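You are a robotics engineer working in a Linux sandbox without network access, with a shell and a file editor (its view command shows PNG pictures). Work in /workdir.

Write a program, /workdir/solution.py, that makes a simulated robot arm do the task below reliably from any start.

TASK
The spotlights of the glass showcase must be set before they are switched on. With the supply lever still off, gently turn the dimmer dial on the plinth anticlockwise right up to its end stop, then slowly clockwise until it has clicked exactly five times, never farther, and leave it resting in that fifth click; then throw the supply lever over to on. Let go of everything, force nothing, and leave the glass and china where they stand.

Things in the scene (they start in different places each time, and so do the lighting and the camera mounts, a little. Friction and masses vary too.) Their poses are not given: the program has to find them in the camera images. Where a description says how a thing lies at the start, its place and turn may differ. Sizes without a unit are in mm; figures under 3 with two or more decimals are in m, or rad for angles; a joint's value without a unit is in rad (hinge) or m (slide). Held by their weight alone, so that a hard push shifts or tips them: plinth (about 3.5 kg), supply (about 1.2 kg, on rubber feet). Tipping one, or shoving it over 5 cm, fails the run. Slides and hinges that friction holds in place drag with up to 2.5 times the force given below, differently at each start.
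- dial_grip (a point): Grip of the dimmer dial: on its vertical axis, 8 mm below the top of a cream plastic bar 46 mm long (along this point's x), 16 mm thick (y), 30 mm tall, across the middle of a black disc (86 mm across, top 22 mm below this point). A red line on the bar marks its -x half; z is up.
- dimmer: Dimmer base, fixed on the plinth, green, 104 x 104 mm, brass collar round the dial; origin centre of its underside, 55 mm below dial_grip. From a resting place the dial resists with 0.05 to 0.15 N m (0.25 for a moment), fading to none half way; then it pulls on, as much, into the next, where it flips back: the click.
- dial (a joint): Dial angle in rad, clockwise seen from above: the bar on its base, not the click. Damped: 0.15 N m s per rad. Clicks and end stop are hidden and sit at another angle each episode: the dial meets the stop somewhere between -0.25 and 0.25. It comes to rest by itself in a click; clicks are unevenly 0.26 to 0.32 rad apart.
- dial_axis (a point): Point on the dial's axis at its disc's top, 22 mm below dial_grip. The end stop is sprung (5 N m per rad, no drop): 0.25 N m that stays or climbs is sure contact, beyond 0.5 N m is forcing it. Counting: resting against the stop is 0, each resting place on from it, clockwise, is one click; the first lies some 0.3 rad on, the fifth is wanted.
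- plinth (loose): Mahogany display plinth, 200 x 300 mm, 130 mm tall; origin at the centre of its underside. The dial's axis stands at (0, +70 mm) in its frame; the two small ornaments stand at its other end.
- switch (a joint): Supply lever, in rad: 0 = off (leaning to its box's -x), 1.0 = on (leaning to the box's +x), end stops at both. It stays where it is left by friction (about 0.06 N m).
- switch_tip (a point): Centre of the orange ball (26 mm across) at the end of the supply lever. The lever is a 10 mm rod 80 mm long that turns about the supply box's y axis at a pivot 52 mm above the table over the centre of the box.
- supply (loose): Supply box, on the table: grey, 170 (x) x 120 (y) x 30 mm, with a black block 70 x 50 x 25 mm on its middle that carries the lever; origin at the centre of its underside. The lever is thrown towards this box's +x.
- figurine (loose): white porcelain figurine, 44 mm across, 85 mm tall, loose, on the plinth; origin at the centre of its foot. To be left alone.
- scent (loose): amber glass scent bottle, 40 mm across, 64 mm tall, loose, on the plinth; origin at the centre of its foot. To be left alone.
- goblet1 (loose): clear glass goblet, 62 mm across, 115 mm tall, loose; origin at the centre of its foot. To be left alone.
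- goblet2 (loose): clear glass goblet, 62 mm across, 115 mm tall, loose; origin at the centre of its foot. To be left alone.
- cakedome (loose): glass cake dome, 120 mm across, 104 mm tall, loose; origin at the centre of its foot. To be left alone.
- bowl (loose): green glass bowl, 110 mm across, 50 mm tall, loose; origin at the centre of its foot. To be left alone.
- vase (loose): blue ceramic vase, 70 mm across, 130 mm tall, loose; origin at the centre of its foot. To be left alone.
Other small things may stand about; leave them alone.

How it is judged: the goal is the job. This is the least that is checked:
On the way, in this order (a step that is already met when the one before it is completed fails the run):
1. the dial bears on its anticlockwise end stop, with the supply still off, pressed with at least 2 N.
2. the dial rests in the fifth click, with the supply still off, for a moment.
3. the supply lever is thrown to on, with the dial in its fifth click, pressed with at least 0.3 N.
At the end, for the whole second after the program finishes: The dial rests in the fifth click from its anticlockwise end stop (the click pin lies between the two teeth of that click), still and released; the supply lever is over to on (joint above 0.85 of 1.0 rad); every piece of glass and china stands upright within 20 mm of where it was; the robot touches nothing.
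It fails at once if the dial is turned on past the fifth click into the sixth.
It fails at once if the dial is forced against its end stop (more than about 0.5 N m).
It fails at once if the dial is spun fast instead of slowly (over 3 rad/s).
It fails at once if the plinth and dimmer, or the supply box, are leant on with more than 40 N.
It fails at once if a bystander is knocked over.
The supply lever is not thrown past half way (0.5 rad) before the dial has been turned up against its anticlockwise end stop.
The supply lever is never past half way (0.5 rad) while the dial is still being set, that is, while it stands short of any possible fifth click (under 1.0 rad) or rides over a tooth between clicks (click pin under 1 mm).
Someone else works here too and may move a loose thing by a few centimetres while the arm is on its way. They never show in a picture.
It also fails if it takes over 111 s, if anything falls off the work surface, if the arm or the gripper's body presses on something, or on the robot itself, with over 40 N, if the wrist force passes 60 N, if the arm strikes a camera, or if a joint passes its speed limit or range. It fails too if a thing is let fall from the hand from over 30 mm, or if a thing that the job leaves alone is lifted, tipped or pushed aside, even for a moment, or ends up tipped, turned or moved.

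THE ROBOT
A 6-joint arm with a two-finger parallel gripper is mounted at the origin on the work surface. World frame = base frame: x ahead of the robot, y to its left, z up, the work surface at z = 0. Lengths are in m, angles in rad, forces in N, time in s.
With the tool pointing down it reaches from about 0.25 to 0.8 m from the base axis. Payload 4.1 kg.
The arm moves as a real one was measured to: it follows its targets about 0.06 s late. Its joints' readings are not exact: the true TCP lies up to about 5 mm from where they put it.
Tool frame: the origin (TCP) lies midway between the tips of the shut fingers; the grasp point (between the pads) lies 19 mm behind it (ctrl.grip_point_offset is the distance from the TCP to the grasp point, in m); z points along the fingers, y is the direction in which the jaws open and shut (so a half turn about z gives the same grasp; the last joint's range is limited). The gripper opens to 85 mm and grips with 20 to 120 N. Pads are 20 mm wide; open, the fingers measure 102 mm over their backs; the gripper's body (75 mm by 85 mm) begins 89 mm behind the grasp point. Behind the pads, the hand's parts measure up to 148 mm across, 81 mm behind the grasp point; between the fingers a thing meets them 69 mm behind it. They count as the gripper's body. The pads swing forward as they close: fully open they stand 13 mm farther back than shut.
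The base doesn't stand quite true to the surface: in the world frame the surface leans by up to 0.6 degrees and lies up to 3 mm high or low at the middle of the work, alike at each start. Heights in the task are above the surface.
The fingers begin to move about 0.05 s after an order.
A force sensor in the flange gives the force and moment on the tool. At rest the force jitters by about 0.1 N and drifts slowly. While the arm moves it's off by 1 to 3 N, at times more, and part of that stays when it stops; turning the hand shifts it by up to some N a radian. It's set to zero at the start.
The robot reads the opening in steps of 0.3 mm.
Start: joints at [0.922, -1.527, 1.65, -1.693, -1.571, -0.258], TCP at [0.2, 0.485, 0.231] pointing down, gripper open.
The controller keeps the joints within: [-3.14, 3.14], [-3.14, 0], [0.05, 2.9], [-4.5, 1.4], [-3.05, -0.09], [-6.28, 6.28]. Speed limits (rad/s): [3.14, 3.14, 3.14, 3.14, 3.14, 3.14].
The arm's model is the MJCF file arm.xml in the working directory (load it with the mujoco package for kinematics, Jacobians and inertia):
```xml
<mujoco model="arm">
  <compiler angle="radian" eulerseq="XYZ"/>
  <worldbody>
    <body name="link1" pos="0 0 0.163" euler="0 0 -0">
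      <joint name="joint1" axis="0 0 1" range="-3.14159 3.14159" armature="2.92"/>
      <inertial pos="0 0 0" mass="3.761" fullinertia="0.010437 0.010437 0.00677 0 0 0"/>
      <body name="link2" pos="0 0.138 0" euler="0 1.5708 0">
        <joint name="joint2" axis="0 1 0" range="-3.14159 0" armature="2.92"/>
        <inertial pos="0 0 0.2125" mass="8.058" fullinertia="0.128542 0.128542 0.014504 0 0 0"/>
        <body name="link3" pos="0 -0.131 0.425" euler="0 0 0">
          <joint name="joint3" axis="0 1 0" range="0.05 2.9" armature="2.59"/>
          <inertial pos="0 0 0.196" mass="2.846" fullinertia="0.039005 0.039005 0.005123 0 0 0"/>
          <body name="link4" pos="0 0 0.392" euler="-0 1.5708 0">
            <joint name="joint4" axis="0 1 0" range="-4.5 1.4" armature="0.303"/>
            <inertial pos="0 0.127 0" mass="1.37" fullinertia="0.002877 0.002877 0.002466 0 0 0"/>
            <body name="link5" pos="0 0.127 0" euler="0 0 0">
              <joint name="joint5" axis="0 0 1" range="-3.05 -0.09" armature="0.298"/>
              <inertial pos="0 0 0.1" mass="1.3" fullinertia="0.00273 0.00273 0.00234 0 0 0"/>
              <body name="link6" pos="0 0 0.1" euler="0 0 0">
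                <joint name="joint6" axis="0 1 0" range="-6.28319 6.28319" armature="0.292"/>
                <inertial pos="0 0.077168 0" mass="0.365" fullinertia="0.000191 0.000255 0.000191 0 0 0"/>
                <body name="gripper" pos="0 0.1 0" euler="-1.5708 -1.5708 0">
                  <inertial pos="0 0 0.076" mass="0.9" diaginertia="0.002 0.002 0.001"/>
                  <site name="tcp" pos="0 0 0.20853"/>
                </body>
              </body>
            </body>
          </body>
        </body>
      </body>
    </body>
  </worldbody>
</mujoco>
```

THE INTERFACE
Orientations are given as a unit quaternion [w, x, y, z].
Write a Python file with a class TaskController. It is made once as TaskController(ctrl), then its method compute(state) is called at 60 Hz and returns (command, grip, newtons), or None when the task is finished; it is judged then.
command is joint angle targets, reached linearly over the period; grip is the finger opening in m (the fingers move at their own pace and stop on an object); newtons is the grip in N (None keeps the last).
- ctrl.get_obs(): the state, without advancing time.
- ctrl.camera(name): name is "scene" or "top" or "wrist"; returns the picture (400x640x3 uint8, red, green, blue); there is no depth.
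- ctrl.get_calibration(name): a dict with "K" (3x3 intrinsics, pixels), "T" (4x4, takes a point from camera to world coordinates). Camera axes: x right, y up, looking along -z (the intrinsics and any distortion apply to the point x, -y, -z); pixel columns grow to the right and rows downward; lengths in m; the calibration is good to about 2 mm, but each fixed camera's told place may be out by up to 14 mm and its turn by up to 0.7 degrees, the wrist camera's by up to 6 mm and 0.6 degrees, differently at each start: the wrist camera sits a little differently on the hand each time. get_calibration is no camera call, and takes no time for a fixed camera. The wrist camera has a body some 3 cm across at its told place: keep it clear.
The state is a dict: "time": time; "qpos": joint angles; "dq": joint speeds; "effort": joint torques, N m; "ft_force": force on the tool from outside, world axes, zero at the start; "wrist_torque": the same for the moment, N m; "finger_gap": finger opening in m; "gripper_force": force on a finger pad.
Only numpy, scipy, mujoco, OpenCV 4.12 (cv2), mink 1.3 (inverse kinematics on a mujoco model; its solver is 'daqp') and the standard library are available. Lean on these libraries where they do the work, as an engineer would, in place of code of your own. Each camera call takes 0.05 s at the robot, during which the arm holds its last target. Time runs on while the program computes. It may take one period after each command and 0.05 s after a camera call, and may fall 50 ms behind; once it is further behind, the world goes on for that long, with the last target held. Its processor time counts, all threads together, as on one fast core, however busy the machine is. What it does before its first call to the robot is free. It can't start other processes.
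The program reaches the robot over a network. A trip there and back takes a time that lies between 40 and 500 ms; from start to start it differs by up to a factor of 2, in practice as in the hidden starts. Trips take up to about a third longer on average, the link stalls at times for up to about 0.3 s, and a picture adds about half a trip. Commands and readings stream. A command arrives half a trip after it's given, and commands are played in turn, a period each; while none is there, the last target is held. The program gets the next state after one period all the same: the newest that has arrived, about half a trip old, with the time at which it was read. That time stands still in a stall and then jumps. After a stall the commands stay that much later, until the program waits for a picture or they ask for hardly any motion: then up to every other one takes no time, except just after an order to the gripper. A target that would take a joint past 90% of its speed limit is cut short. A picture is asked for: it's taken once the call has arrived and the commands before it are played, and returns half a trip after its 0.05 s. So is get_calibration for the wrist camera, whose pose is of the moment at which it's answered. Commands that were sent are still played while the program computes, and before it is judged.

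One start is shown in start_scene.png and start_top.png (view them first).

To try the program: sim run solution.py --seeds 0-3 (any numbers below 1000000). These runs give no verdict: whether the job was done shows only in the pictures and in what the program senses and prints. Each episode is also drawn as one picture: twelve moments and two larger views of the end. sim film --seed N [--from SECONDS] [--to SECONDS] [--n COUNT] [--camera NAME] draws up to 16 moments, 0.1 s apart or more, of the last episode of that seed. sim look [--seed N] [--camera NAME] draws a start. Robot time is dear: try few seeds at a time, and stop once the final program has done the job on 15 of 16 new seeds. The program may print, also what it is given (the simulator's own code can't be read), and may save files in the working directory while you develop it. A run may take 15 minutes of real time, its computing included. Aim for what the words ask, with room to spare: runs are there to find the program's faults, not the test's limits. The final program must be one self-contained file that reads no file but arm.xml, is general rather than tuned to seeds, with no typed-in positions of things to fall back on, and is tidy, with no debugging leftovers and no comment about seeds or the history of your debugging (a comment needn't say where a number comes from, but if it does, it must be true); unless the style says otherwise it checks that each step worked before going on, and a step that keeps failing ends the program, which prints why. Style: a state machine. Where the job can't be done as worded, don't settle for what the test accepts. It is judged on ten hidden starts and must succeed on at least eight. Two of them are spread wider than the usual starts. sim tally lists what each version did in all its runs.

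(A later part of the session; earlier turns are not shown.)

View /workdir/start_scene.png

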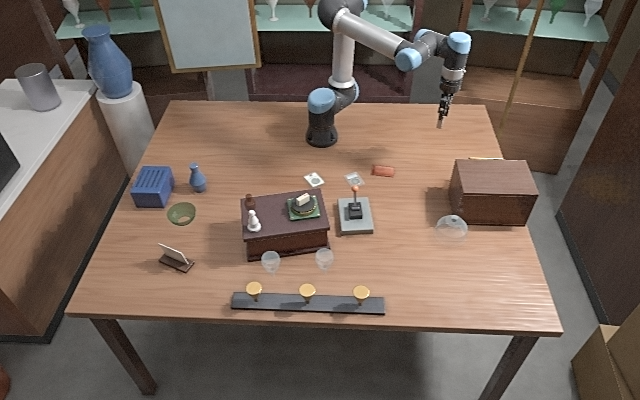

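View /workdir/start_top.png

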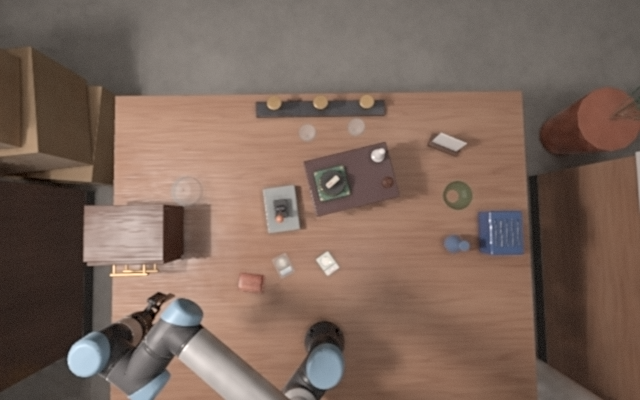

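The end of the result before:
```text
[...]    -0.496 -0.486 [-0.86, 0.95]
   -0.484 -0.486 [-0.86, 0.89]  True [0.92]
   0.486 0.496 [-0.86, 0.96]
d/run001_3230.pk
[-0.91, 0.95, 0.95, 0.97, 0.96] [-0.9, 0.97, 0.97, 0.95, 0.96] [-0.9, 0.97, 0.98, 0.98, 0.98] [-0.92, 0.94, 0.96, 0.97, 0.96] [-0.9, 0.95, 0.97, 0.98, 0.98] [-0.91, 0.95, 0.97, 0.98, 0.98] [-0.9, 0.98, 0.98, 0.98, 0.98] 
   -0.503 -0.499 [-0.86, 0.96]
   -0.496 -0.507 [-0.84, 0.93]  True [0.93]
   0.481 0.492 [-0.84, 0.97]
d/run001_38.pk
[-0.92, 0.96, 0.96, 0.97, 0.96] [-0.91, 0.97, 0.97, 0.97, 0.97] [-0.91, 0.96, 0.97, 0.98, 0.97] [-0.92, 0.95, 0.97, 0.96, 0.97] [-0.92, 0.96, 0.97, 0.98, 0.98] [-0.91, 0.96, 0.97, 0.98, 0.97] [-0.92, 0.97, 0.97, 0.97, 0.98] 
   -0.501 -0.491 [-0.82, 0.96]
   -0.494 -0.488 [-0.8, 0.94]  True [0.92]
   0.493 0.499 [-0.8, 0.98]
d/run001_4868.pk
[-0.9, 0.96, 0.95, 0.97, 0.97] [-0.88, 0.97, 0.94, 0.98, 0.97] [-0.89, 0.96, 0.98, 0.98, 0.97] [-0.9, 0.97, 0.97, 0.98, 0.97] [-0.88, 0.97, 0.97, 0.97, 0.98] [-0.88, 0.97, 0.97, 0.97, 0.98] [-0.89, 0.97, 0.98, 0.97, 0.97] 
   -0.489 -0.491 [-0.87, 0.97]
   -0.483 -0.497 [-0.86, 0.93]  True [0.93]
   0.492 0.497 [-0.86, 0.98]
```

```bash
cd /workdir; cat > inj_tail.py <<'E'

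_T2=TaskController
class TaskController(_T2):
    n=0; k=0; b=0
    def see_dial(s):
        v=yield from super().see_dial(); s.n+=1
        if s.n==6: s.dimmer=s.dimmer+[.02,-.022,0,0]
        return v
    def next_click(s,last):
        s.k+=1
        if s.k==2: raise StepFailed('injected')
        return (yield from super().next_click(last))
    def reach_lever(s):
        s.b+=1
        if s.b==1: s.box=s.box+[.015,.02,0,0]
        return (yield from super().reach_lever())
E
cat solution.py dbg_tail.py inj_tail.py > inj.py; sim run inj.py --seeds 4
```

```text
seed 4: ran (84.87 s, 0.59 s of it while the program computed)
  peaks (forces smoothed over 0.04 s; joint_speed as a share of its limit): {'wrist_N': 6.74, 'joint_speed': 0.53}
  printed:
    d/run005_3344.pk
    [ 12.0 s] wrist camera calibrated to 0.18 px
    [ 14.8 s] REACH_DIAL failed: the dimmer has been moved
    [ 30.0 s] end stop after 0.72 rad, at 0.34 N m
    [ 32.8 s] click 1, 0.321 rad on
    [ 32.8 s] COUNT_CLICKS failed: injected
    [ 48.3 s] end stop after 0.40 rad, at 0.35 N m
    [ 51.1 s] click 1, 0.320 rad on
    [ 53.1 s] click 2, 0.313 rad on
    [ 54.9 s] click 3, 0.300 rad on
    [ 56.8 s] click 4, 0.265 rad on
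    [ 58.7 s] click 5, 0.280 rad on
    [ 62.0 s] dial rests -0.003 rad from where click 5 was felt
    [ 66.2 s] lever at 0.00 rad
    [ 67.6 s] REACH_LEVER failed: the supply box has been moved
    [ 72.1 s] lever at 0.00 rad
    [ 80.9 s] lever pushed to 0.99 rad, with 2.4 N at the end
    [ 83.4 s] lever is on, at 0.99 rad
    [ 83.4 s] done
    dimmer [ 0.6226  0.15    0.1424 -0.0671] box [ 0.5106 -0.2925  0.0026 -0.5873] mount [ 0.085  -0.0186 -0.191 ]
seed 4 drawn, picture: /workdir/pics/film_10_4.png
1 run
```

```bash
cd /workdir; sed -n 1,260p solution.py; awk 'length>120' solution.py
```

```bash
cd /workdir; sim run solution.py --seeds 100-107 | grep -v "click [1-4],"
```

```text
"""Set the showcase dimmer to its fifth click, then throw the supply lever to on.

The top camera gives the rough places. The wrist camera, calibrated on the dimmer's four screws,
gives the exact ones. The end stop and the clicks are felt in the wrist moment. Readings arrive
late, so near a limit the target is only ever let a small lead ahead of the last reading.
Poses of the hand are (x, y, z, yaw) with the tool pointing down. Units: m, rad, N, s.
"""
from collections import Counter, deque, namedtuple
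from enum import Enum, auto

import cv2
import mink
import mujoco
import numpy as np
from scipy.optimize import least_squares
from scipy.spatial.transform import Rotation

cv2.setNumThreads(1)

DT = 1 / 60
TRIES = 3                       # failures of one state that end the program
TIME_LIMIT = 106.0

# Sizes of things; heights are above the table.
CORNERS = np.array([[1, 1], [-1, 1], [-1, -1], [1, -1]])
SCREW_OFFSET, SCREW_RADIUS, SCREW_Z = 0.0454, 0.0037, 0.1445
DISC_TOP, BAR_TOP, BAR_THICKNESS = 0.163, 0.193, 0.016
BOX_HALF, BOX_TOP = np.array([0.085, 0.060]), 0.030
PIVOT_Z, LEVER, BALL_RADIUS = 0.052, 0.080, 0.013
FULL_LEAN = 0.5                 # the lever leans this far either way from upright

# The hand.
OPEN, SHUT, GRIP_FORCE = 0.085, 0.0, 50.0
PAD_HALF_WIDTH = 0.010
MOMENT_ARM = 0.30               # from the fingertips up to the point the wrist moment is taken about
TRAVEL_Z, LOOK_Z = 0.35, 0.265
SPEED, NEAR_SPEED, TURN_SPEED = 0.25, 0.06, 1.1

# The dial.
CLICKS = 5
GRIP_DEPTH = 0.018              # fingertips below the top of the bar
DIAL_SPEED, DIAL_DAMPING, DIAL_RANGE = 0.16, 0.15, 2.4
STOP_STIFFNESS, STOP_AIM, STOP_SURE, STOP_LEAD = 5.0, 0.35, 0.30, 0.055
CLICK_NEAREST, CLICK_FARTHEST = 0.20, 0.37      # a click is expected this far on from the one before
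CLICK_RISE = 0.055              # rise of the resisting moment that marks a click
CLICK_LEAD, LAST_CLICK_LEAD = 0.12, 0.03
GIVE, MAX_GIVE = 4e-5, 0.005    # the hand yields to loads on the dial: m/s per N, and in all
MAX_LOAD = 25.0

# The lever.
LEVER_SPEED, LEVER_LEAD = 0.3, 0.006
RUN_UP = 0.14                   # the push starts this far back along the ball's arc
LEVER_STOP_FORCE = 1.0          # above the lever's own drag
LEVER_MAX_FORCE, LEVER_TIME = 6.0, 15.0
LEVER_ON = 0.42                 # least lean that is accepted as on

# Vision.
RED, GREEN, BLUE = range(3)
REACH_CENTRE, REACH_HALF = np.array([0.52, 0.0]), (0.33, 0.55)     # searched in the top picture
SEARCH = 0.08                   # searched round the last known place in a wrist picture
MIN_MATCH, MIN_DISC_MATCH, PIXEL_NOISE = 0.55, 0.7, 0.3

# How a thing looks from above: parts are (rectangle or disc size, height, rough colour).
Model = namedtuple("Model", "name z half symmetry shade_weight ground parts")
DIMMER = Model("dimmer", SCREW_Z, 0.066, np.pi / 2, 0.08, (110, 82, 85), [
    ((0.104, 0.104), SCREW_Z, (80, 118, 88)),
    ((0.088,), DISC_TOP, (82, 77, 77)),
    ((0.030,), BAR_TOP - 0.008, (190, 172, 155))])
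SUPPLY = Model("supply box", BOX_TOP, 0.11, np.pi, 0.2, (170, 125, 100), [
    (2 * BOX_HALF, BOX_TOP, (130, 130, 130)),
    ((0.070, 0.050), 0.055, (60, 57, 57))])


class StepFailed(Exception):
    """A step did not work; the message says why."""


def turn(yaw):
    return np.array([[np.cos(yaw), -np.sin(yaw)], [np.sin(yaw), np.cos(yaw)]])


def nearest(angle, reference, period=2 * np.pi):
    """The equivalent of angle that lies nearest to reference."""
    return angle + period * round((reference - angle) / period)


def at_height(xy, z):
    return np.concatenate([xy, np.full(np.shape(xy)[:-1] + (1,), z)], axis=-1)


def transform(rotation, position):
    return np.vstack([np.c_[rotation, position], [0, 0, 0, 1]])


# ---------------------------------------------------------------- vision

class Picture:
    """An image with the intrinsics K and the camera-to-world pose T it was taken with."""

    def __init__(self, image, K, T):
        self.image, self.K, self.T = image, K, T

    def project(self, points):
        cam = (np.asarray(points) - self.T[:3, 3]) @ self.T[:3, :3] * [1, -1, -1]
        return cam[..., :2] / cam[..., 2:] * self.K.diagonal()[:2] + self.K[:2, 2]

    def shift(self, points, z_from, z_to):
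        """Slides xy points along their lines of sight from one height to another."""
        eye = self.T[:3, 3]
        return eye[:2] + (points - eye[:2]) * (eye[2] - z_to) / (eye[2] - z_from)

    def patch(self, centre, z, half, res, yaw=0.0):
        """Plan view of the plane at height z, and the world xy of each of its pixels."""
        ticks = [np.arange(-round(h / res), round(h / res) + 1) * res for h in np.broadcast_to(half, 2)]
        xy = centre + np.dstack(np.meshgrid(*ticks)) @ turn(yaw).T
        uv = self.project(at_height(xy, z)).astype(np.float32)
        view = cv2.remap(self.image, uv, None, cv2.INTER_LINEAR, borderMode=cv2.BORDER_REPLICATE)
        return view.astype(np.float32), xy


def log_ratio(rgb, a, b):
    """Contrast of two colour channels; nearly the same in light and shadow."""
    return np.log((rgb[..., a] + 15) / (rgb[..., b] + 15))


def features(rgb, model):
    return np.dstack([log_ratio(rgb, GREEN, RED), model.shade_weight * np.log(rgb + 15).mean(axis=2)])


def sketch(picture, model, centre, yaw, res):
    """Features of the model as it would look in a plan view, standing at centre."""
    ticks = np.arange(-round(model.half / res), round(model.half / res) + 1) * res
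    xy = centre + np.dstack(np.meshgrid(ticks, ticks))
    rgb = np.full(xy.shape[:2] + (3,), model.ground, np.float32)
    for size, z, colour in model.parts:
        local = (picture.shift(xy, model.z, z) - centre) @ turn(yaw)
        if len(size) == 1:
            rgb[np.linalg.norm(local, axis=2) < size[0] / 2] = colour
        else:
            rgb[(abs(local) < np.array(size) / 2).all(axis=2)] = colour
    return features(cv2.GaussianBlur(rgb, (0, 0), 1), model)


def match(picture, model, centre, half, res):
    """Rough place and yaw (up to the model's symmetry) within half of centre."""
    view, xy = picture.patch(centre, model.z, np.add(half, model.half), res)
    view = features(view, model)
    best = (-1.0, centre, 0.0)
    for yaw in np.arange(-model.symmetry / 2, model.symmetry / 2, 0.1):
        template = sketch(picture, model, centre, yaw, res)
        _, score, _, (col, row) = cv2.minMaxLoc(cv2.matchTemplate(view, template, cv2.TM_CCOEFF_NORMED))
        if score > best[0]:
            best = (score, xy[row + len(template) // 2, col + len(template) // 2], yaw)
    if best[0] < MIN_MATCH:
        raise StepFailed(f"no {model.name} in the picture (best match {best[0]:.2f})")
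    return best[1:]


def find_disc(picture, tint, radius, near, half, yaw=0.0):
    """Pixel of the centre of a round spot of high tint(rgb) within half of near; NaN if there is none."""
    res = 0.0004
    rim = round(1.5 * radius / res)
    ticks = np.arange(-rim, rim + 1) * res
    disc = cv2.GaussianBlur(np.float32(np.hypot(*np.meshgrid(ticks, ticks)) < radius), (0, 0), 2)
    view, xy = picture.patch(near[:2], near[2], np.add(half, rim * res), res, yaw)
    _, score, _, (col, row) = cv2.minMaxLoc(cv2.matchTemplate(tint(view), disc, cv2.TM_CCOEFF_NORMED))
    if score < MIN_DISC_MATCH:
        return np.full(2, np.nan)
    return picture.project(at_height(xy[row + rim, col + rim], near[2]))


def brass(rgb):
    return rgb[..., RED] - 0.5 * rgb[..., BLUE]


def orange(rgb):
    return log_ratio(rgb, RED, BLUE) + log_ratio(rgb, RED, GREEN)


def screw_places(pose):
    """Centres of the four screw heads of a dimmer at pose (x, y, screw height, yaw)."""
    return at_height(pose[:2] + SCREW_OFFSET * CORNERS @ turn(pose[3]).T, pose[2])


def find_screws(picture, pose):
    """Pixels of the dimmer's screws, in the order of screw_places; NaN if hidden."""
    return np.array([find_disc(picture, brass, SCREW_RADIUS, place, 0.007) for place in screw_places(pose)])


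def find_bar_yaw(picture, axis, top):
    """World yaw of the bar's +x, from the red line on its top."""
    view, xy = picture.patch(axis, top, 0.03, 0.0003)
    red = view[..., RED] - view[..., GREEN] - 20
    if red.max() < 15:
        raise StepFailed("no red line on the dial")
    _, labels, stats, _ = cv2.connectedComponentsWithStats(np.uint8(red > red.max() / 2))
    line = xy[labels == 1 + stats[1:, cv2.CC_STAT_AREA].argmax()]
    _, spread, directions = np.linalg.svd(line - line.mean(axis=0), full_matrices=False)
    if len(line) < 100 or spread[0] < 3 * spread[1]:
        raise StepFailed("the red mark on the dial is not a line")
    along = directions[0] * np.sign(directions[0] @ (axis - line.mean(axis=0)))
    return np.arctan2(along[1], along[0])


def fit_dimmer(picture, near):
    """Pose (x, y, screw height, yaw) of the dimmer in one picture, and its screws' pixels."""
    centre, yaw = match(picture, DIMMER, near, SEARCH, 0.002)
    rough = np.r_[centre, SCREW_Z, yaw]
    pixels = find_screws(picture, rough)
    if np.isnan(pixels[:, 0]).sum() > 1:
        raise StepFailed("the dimmer's screws are hidden")
    fit = least_squares(lambda pose: np.nan_to_num(picture.project(screw_places(pose)) - pixels).ravel(), rough)
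    if abs(fit.fun).max() > 2.0:
        raise StepFailed("the dimmer's screws do not form its square")
    return fit.x, pixels


def dimmer_stayed(picture, pose):
    """Whether the dimmer's screws are still where pose puts them; the fingers may hide two."""
    misses = find_screws(picture, pose) - picture.project(screw_places(pose))
    return np.sum(np.linalg.norm(misses, axis=1) < 3.0) >= 2


def fit_mount(views, mount, K):
    """Camera pose on the hand that makes all views agree on one dimmer.

    A view is (hand pose, dimmer pose, screw pixels). Returns the mount and the rms error in pixels.
    """
    first = views[0][1]
    ordered = [np.roll(pixels, round((pose[3] - first[3]) / (np.pi / 2)), axis=0) for _, pose, pixels in views]

    def corrected(p):
        return mount @ transform(Rotation.from_rotvec(p[3:6]).as_matrix(), p[:3])

    def errors(p):
        screws = screw_places(p[6:10])
        screws[:, 2] += (screws[:, :2] - p[6:8]) @ p[10:12]
        seen = [Picture(None, K, hand @ corrected(p)).project(screws) - pixels
                for (hand, _, _), pixels in zip(views, ordered)]
        priors = np.r_[p[:3] / 0.004, p[3:6] / 0.007, (p[8] - SCREW_Z) / 0.003, p[10:12] / 0.007]
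        return np.r_[np.nan_to_num(seen).ravel(), PIXEL_NOISE * priors]

    fit = least_squares(errors, np.r_[np.zeros(6), first, 0, 0], x_scale=0.01)
    return corrected(fit.x), np.sqrt(np.mean(fit.fun[:8 * len(views)] ** 2))


def ball_place(box, lean):
    """Centre of the lever's ball; box is (x, y, height of its underside, yaw), lean is from upright."""
    return np.r_[box[:2] + turn(box[3]) @ [LEVER * np.sin(lean), 0], box[2] + PIVOT_Z + LEVER * np.cos(lean)]


def fit_box(picture, near):
    """Pose (x, y, height of the underside, yaw up to a half turn) of the supply box."""
    centre, yaw = match(picture, SUPPLY, near, SEARCH, 0.003)
    points, sides = [], []
    for side in range(4):
        reach, length = np.roll(BOX_HALF, side)
        outward = yaw + side * np.pi / 2
        view, xy = picture.patch(centre + turn(outward) @ [reach, 0], BOX_TOP, (0.012, 0.8 * length), 0.0004, outward)
        grey = cv2.GaussianBlur(log_ratio(view, BLUE, RED), (0, 0), 2.5)
```

```text
seed 100: ran (74.13 s, 0.76 s of it while the program computed)
  peaks (forces smoothed over 0.04 s; joint_speed as a share of its limit): {'wrist_N': 5.44, 'joint_speed': 0.7}
  printed:
    [ 11.7 s] wrist camera calibrated to 0.18 px
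    [ 26.1 s] end stop after 1.02 rad, at 0.35 N m
    [ 36.2 s] click 5, 0.277 rad on
    [ 39.6 s] dial rests +0.001 rad from where click 5 was felt
    [ 43.7 s] lever at 0.01 rad
    [ 47.1 s] REACH_LEVER failed: the supply box has been moved
    [ 52.6 s] lever at 0.01 rad
    [ 56.0 s] REACH_LEVER failed: the supply box has been moved
    [ 61.6 s] lever at 0.01 rad
    [ 70.2 s] lever pushed to 0.99 rad, with 1.8 N at the end
    [ 72.7 s] lever is on, at 0.98 rad
    [ 72.7 s] done
seed 101: ran (60.59 s, 0.42 s of it while the program computed)
  peaks (forces smoothed over 0.04 s; joint_speed as a share of its limit): {'wrist_N': 6.92, 'joint_speed': 0.53}
  printed:
    [ 14.0 s] wrist camera calibrated to 0.14 px
    [ 28.3 s] end stop after 0.86 rad, at 0.35 N m
    [ 38.8 s] click 5, 0.278 rad on
    [ 42.5 s] dial rests -0.002 rad from where click 5 was felt
    [ 46.4 s] lever at 0.01 rad
    [ 56.4 s] lever pushed to 0.99 rad, with 2.6 N at the end
    [ 59.1 s] lever is on, at 0.98 rad
    [ 59.1 s] done
seed 102: ran (59.02 s, 0.42 s of it while the program computed)
  peaks (forces smoothed over 0.04 s; joint_speed as a share of its limit): {'wrist_N': 6.9, 'joint_speed': 0.54}
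  printed:
    [ 12.8 s] wrist camera calibrated to 0.16 px
    [ 26.1 s] end stop after 0.73 rad, at 0.35 N m
    [ 36.4 s] click 5, 0.280 rad on
    [ 40.2 s] dial rests -0.009 rad from where click 5 was felt
    [ 44.8 s] lever at 0.01 rad
    [ 54.8 s] lever pushed to 0.99 rad, with 2.3 N at the end
    [ 57.5 s] lever is on, at 0.99 rad
    [ 57.5 s] done
seed 103: ran (60.18 s, 0.5 s of it while the program computed)
  peaks (forces smoothed over 0.04 s; joint_speed as a share of its limit): {'wrist_N': 6.86, 'joint_speed': 0.56}
  printed:
    [ 14.3 s] wrist camera calibrated to 0.23 px
    [ 27.8 s] end stop after 0.72 rad, at 0.35 N m
    [ 38.0 s] click 5, 0.276 rad on
    [ 41.8 s] dial rests -0.001 rad from where click 5 was felt
    [ 46.2 s] lever at 0.03 rad
    [ 56.0 s] lever pushed to 0.99 rad, with 2.0 N at the end
    [ 58.6 s] lever is on, at 1.00 rad
    [ 58.6 s] done
seed 104: ran (54.03 s, 0.45 s of it while the program computed)
  peaks (forces smoothed over 0.04 s; joint_speed as a share of its limit): {'wrist_N': 6.49, 'joint_speed': 0.71}
  printed:
    [ 12.2 s] wrist camera calibrated to 0.12 px
    [ 23.0 s] end stop after 0.40 rad, at 0.34 N m
    [ 33.2 s] click 5, 0.279 rad on
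    [ 36.6 s] dial rests +0.005 rad from where click 5 was felt
    [ 40.9 s] lever at 0.01 rad
    [ 49.9 s] lever pushed to 0.99 rad, with 1.8 N at the end
    [ 52.5 s] lever is on, at 0.98 rad
    [ 52.5 s] done
seed 105: ran (56.3 s, 0.48 s of it while the program computed)
  peaks (forces smoothed over 0.04 s; joint_speed as a share of its limit): {'wrist_N': 7.15, 'joint_speed': 0.6}
  printed:
    [ 11.8 s] wrist camera calibrated to 0.14 px
    [ 26.4 s] end stop after 1.00 rad, at 0.34 N m
    [ 36.5 s] click 5, 0.281 rad on
    [ 39.8 s] dial rests -0.008 rad from where click 5 was felt
    [ 43.6 s] lever at 0.02 rad
    [ 52.4 s] lever pushed to 0.99 rad, with 1.7 N at the end
    [ 54.9 s] lever is on, at 0.99 rad
    [ 54.9 s] done
seed 106: ran (59.53 s, 0.38 s of it while the program computed)
  peaks (forces smoothed over 0.04 s; joint_speed as a share of its limit): {'wrist_N': 6.8, 'joint_speed': 0.53}
  printed:
    [ 14.0 s] wrist camera calibrated to 0.16 px
    [ 27.3 s] end stop after 0.73 rad, at 0.35 N m
    [ 37.7 s] click 5, 0.278 rad on
    [ 41.5 s] dial rests -0.006 rad from where click 5 was felt
    [ 45.8 s] lever at 0.02 rad
    [ 55.4 s] lever pushed to 0.99 rad, with 2.2 N at the end
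    [ 58.0 s] lever is on, at 1.00 rad
    [ 58.0 s] done
seed 107: ran (57.5 s, 0.43 s of it while the program computed)
  peaks (forces smoothed over 0.04 s; joint_speed as a share of its limit): {'wrist_N': 5.25, 'joint_speed': 0.57}
  printed:
    [ 12.6 s] wrist camera calibrated to 0.16 px
    [ 25.2 s] end stop after 0.72 rad, at 0.35 N m
    [ 35.4 s] click 5, 0.269 rad on
    [ 39.1 s] dial rests -0.010 rad from where click 5 was felt
    [ 43.8 s] lever at 0.02 rad
    [ 53.5 s] lever pushed to 1.00 rad, with 1.7 N at the end
    [ 56.0 s] lever is on, at 0.99 rad
    [ 56.0 s] done
seed 100 drawn, picture: /workdir/pics/film_18_100.png
seed 101 drawn, picture: /workdir/pics/film_18_101.png
seed 102 drawn, picture: /workdir/pics/film_18_102.png
seed 103 drawn, picture: /workdir/pics/film_18_103.png
seed 104 drawn, picture: /workdir/pics/film_18_104.png
seed 105 drawn, picture: /workdir/pics/film_18_105.png
seed 106 drawn, picture: /workdir/pics/film_18_106.png
seed 107 drawn, picture: /workdir/pics/film_18_107.png
8 run
```

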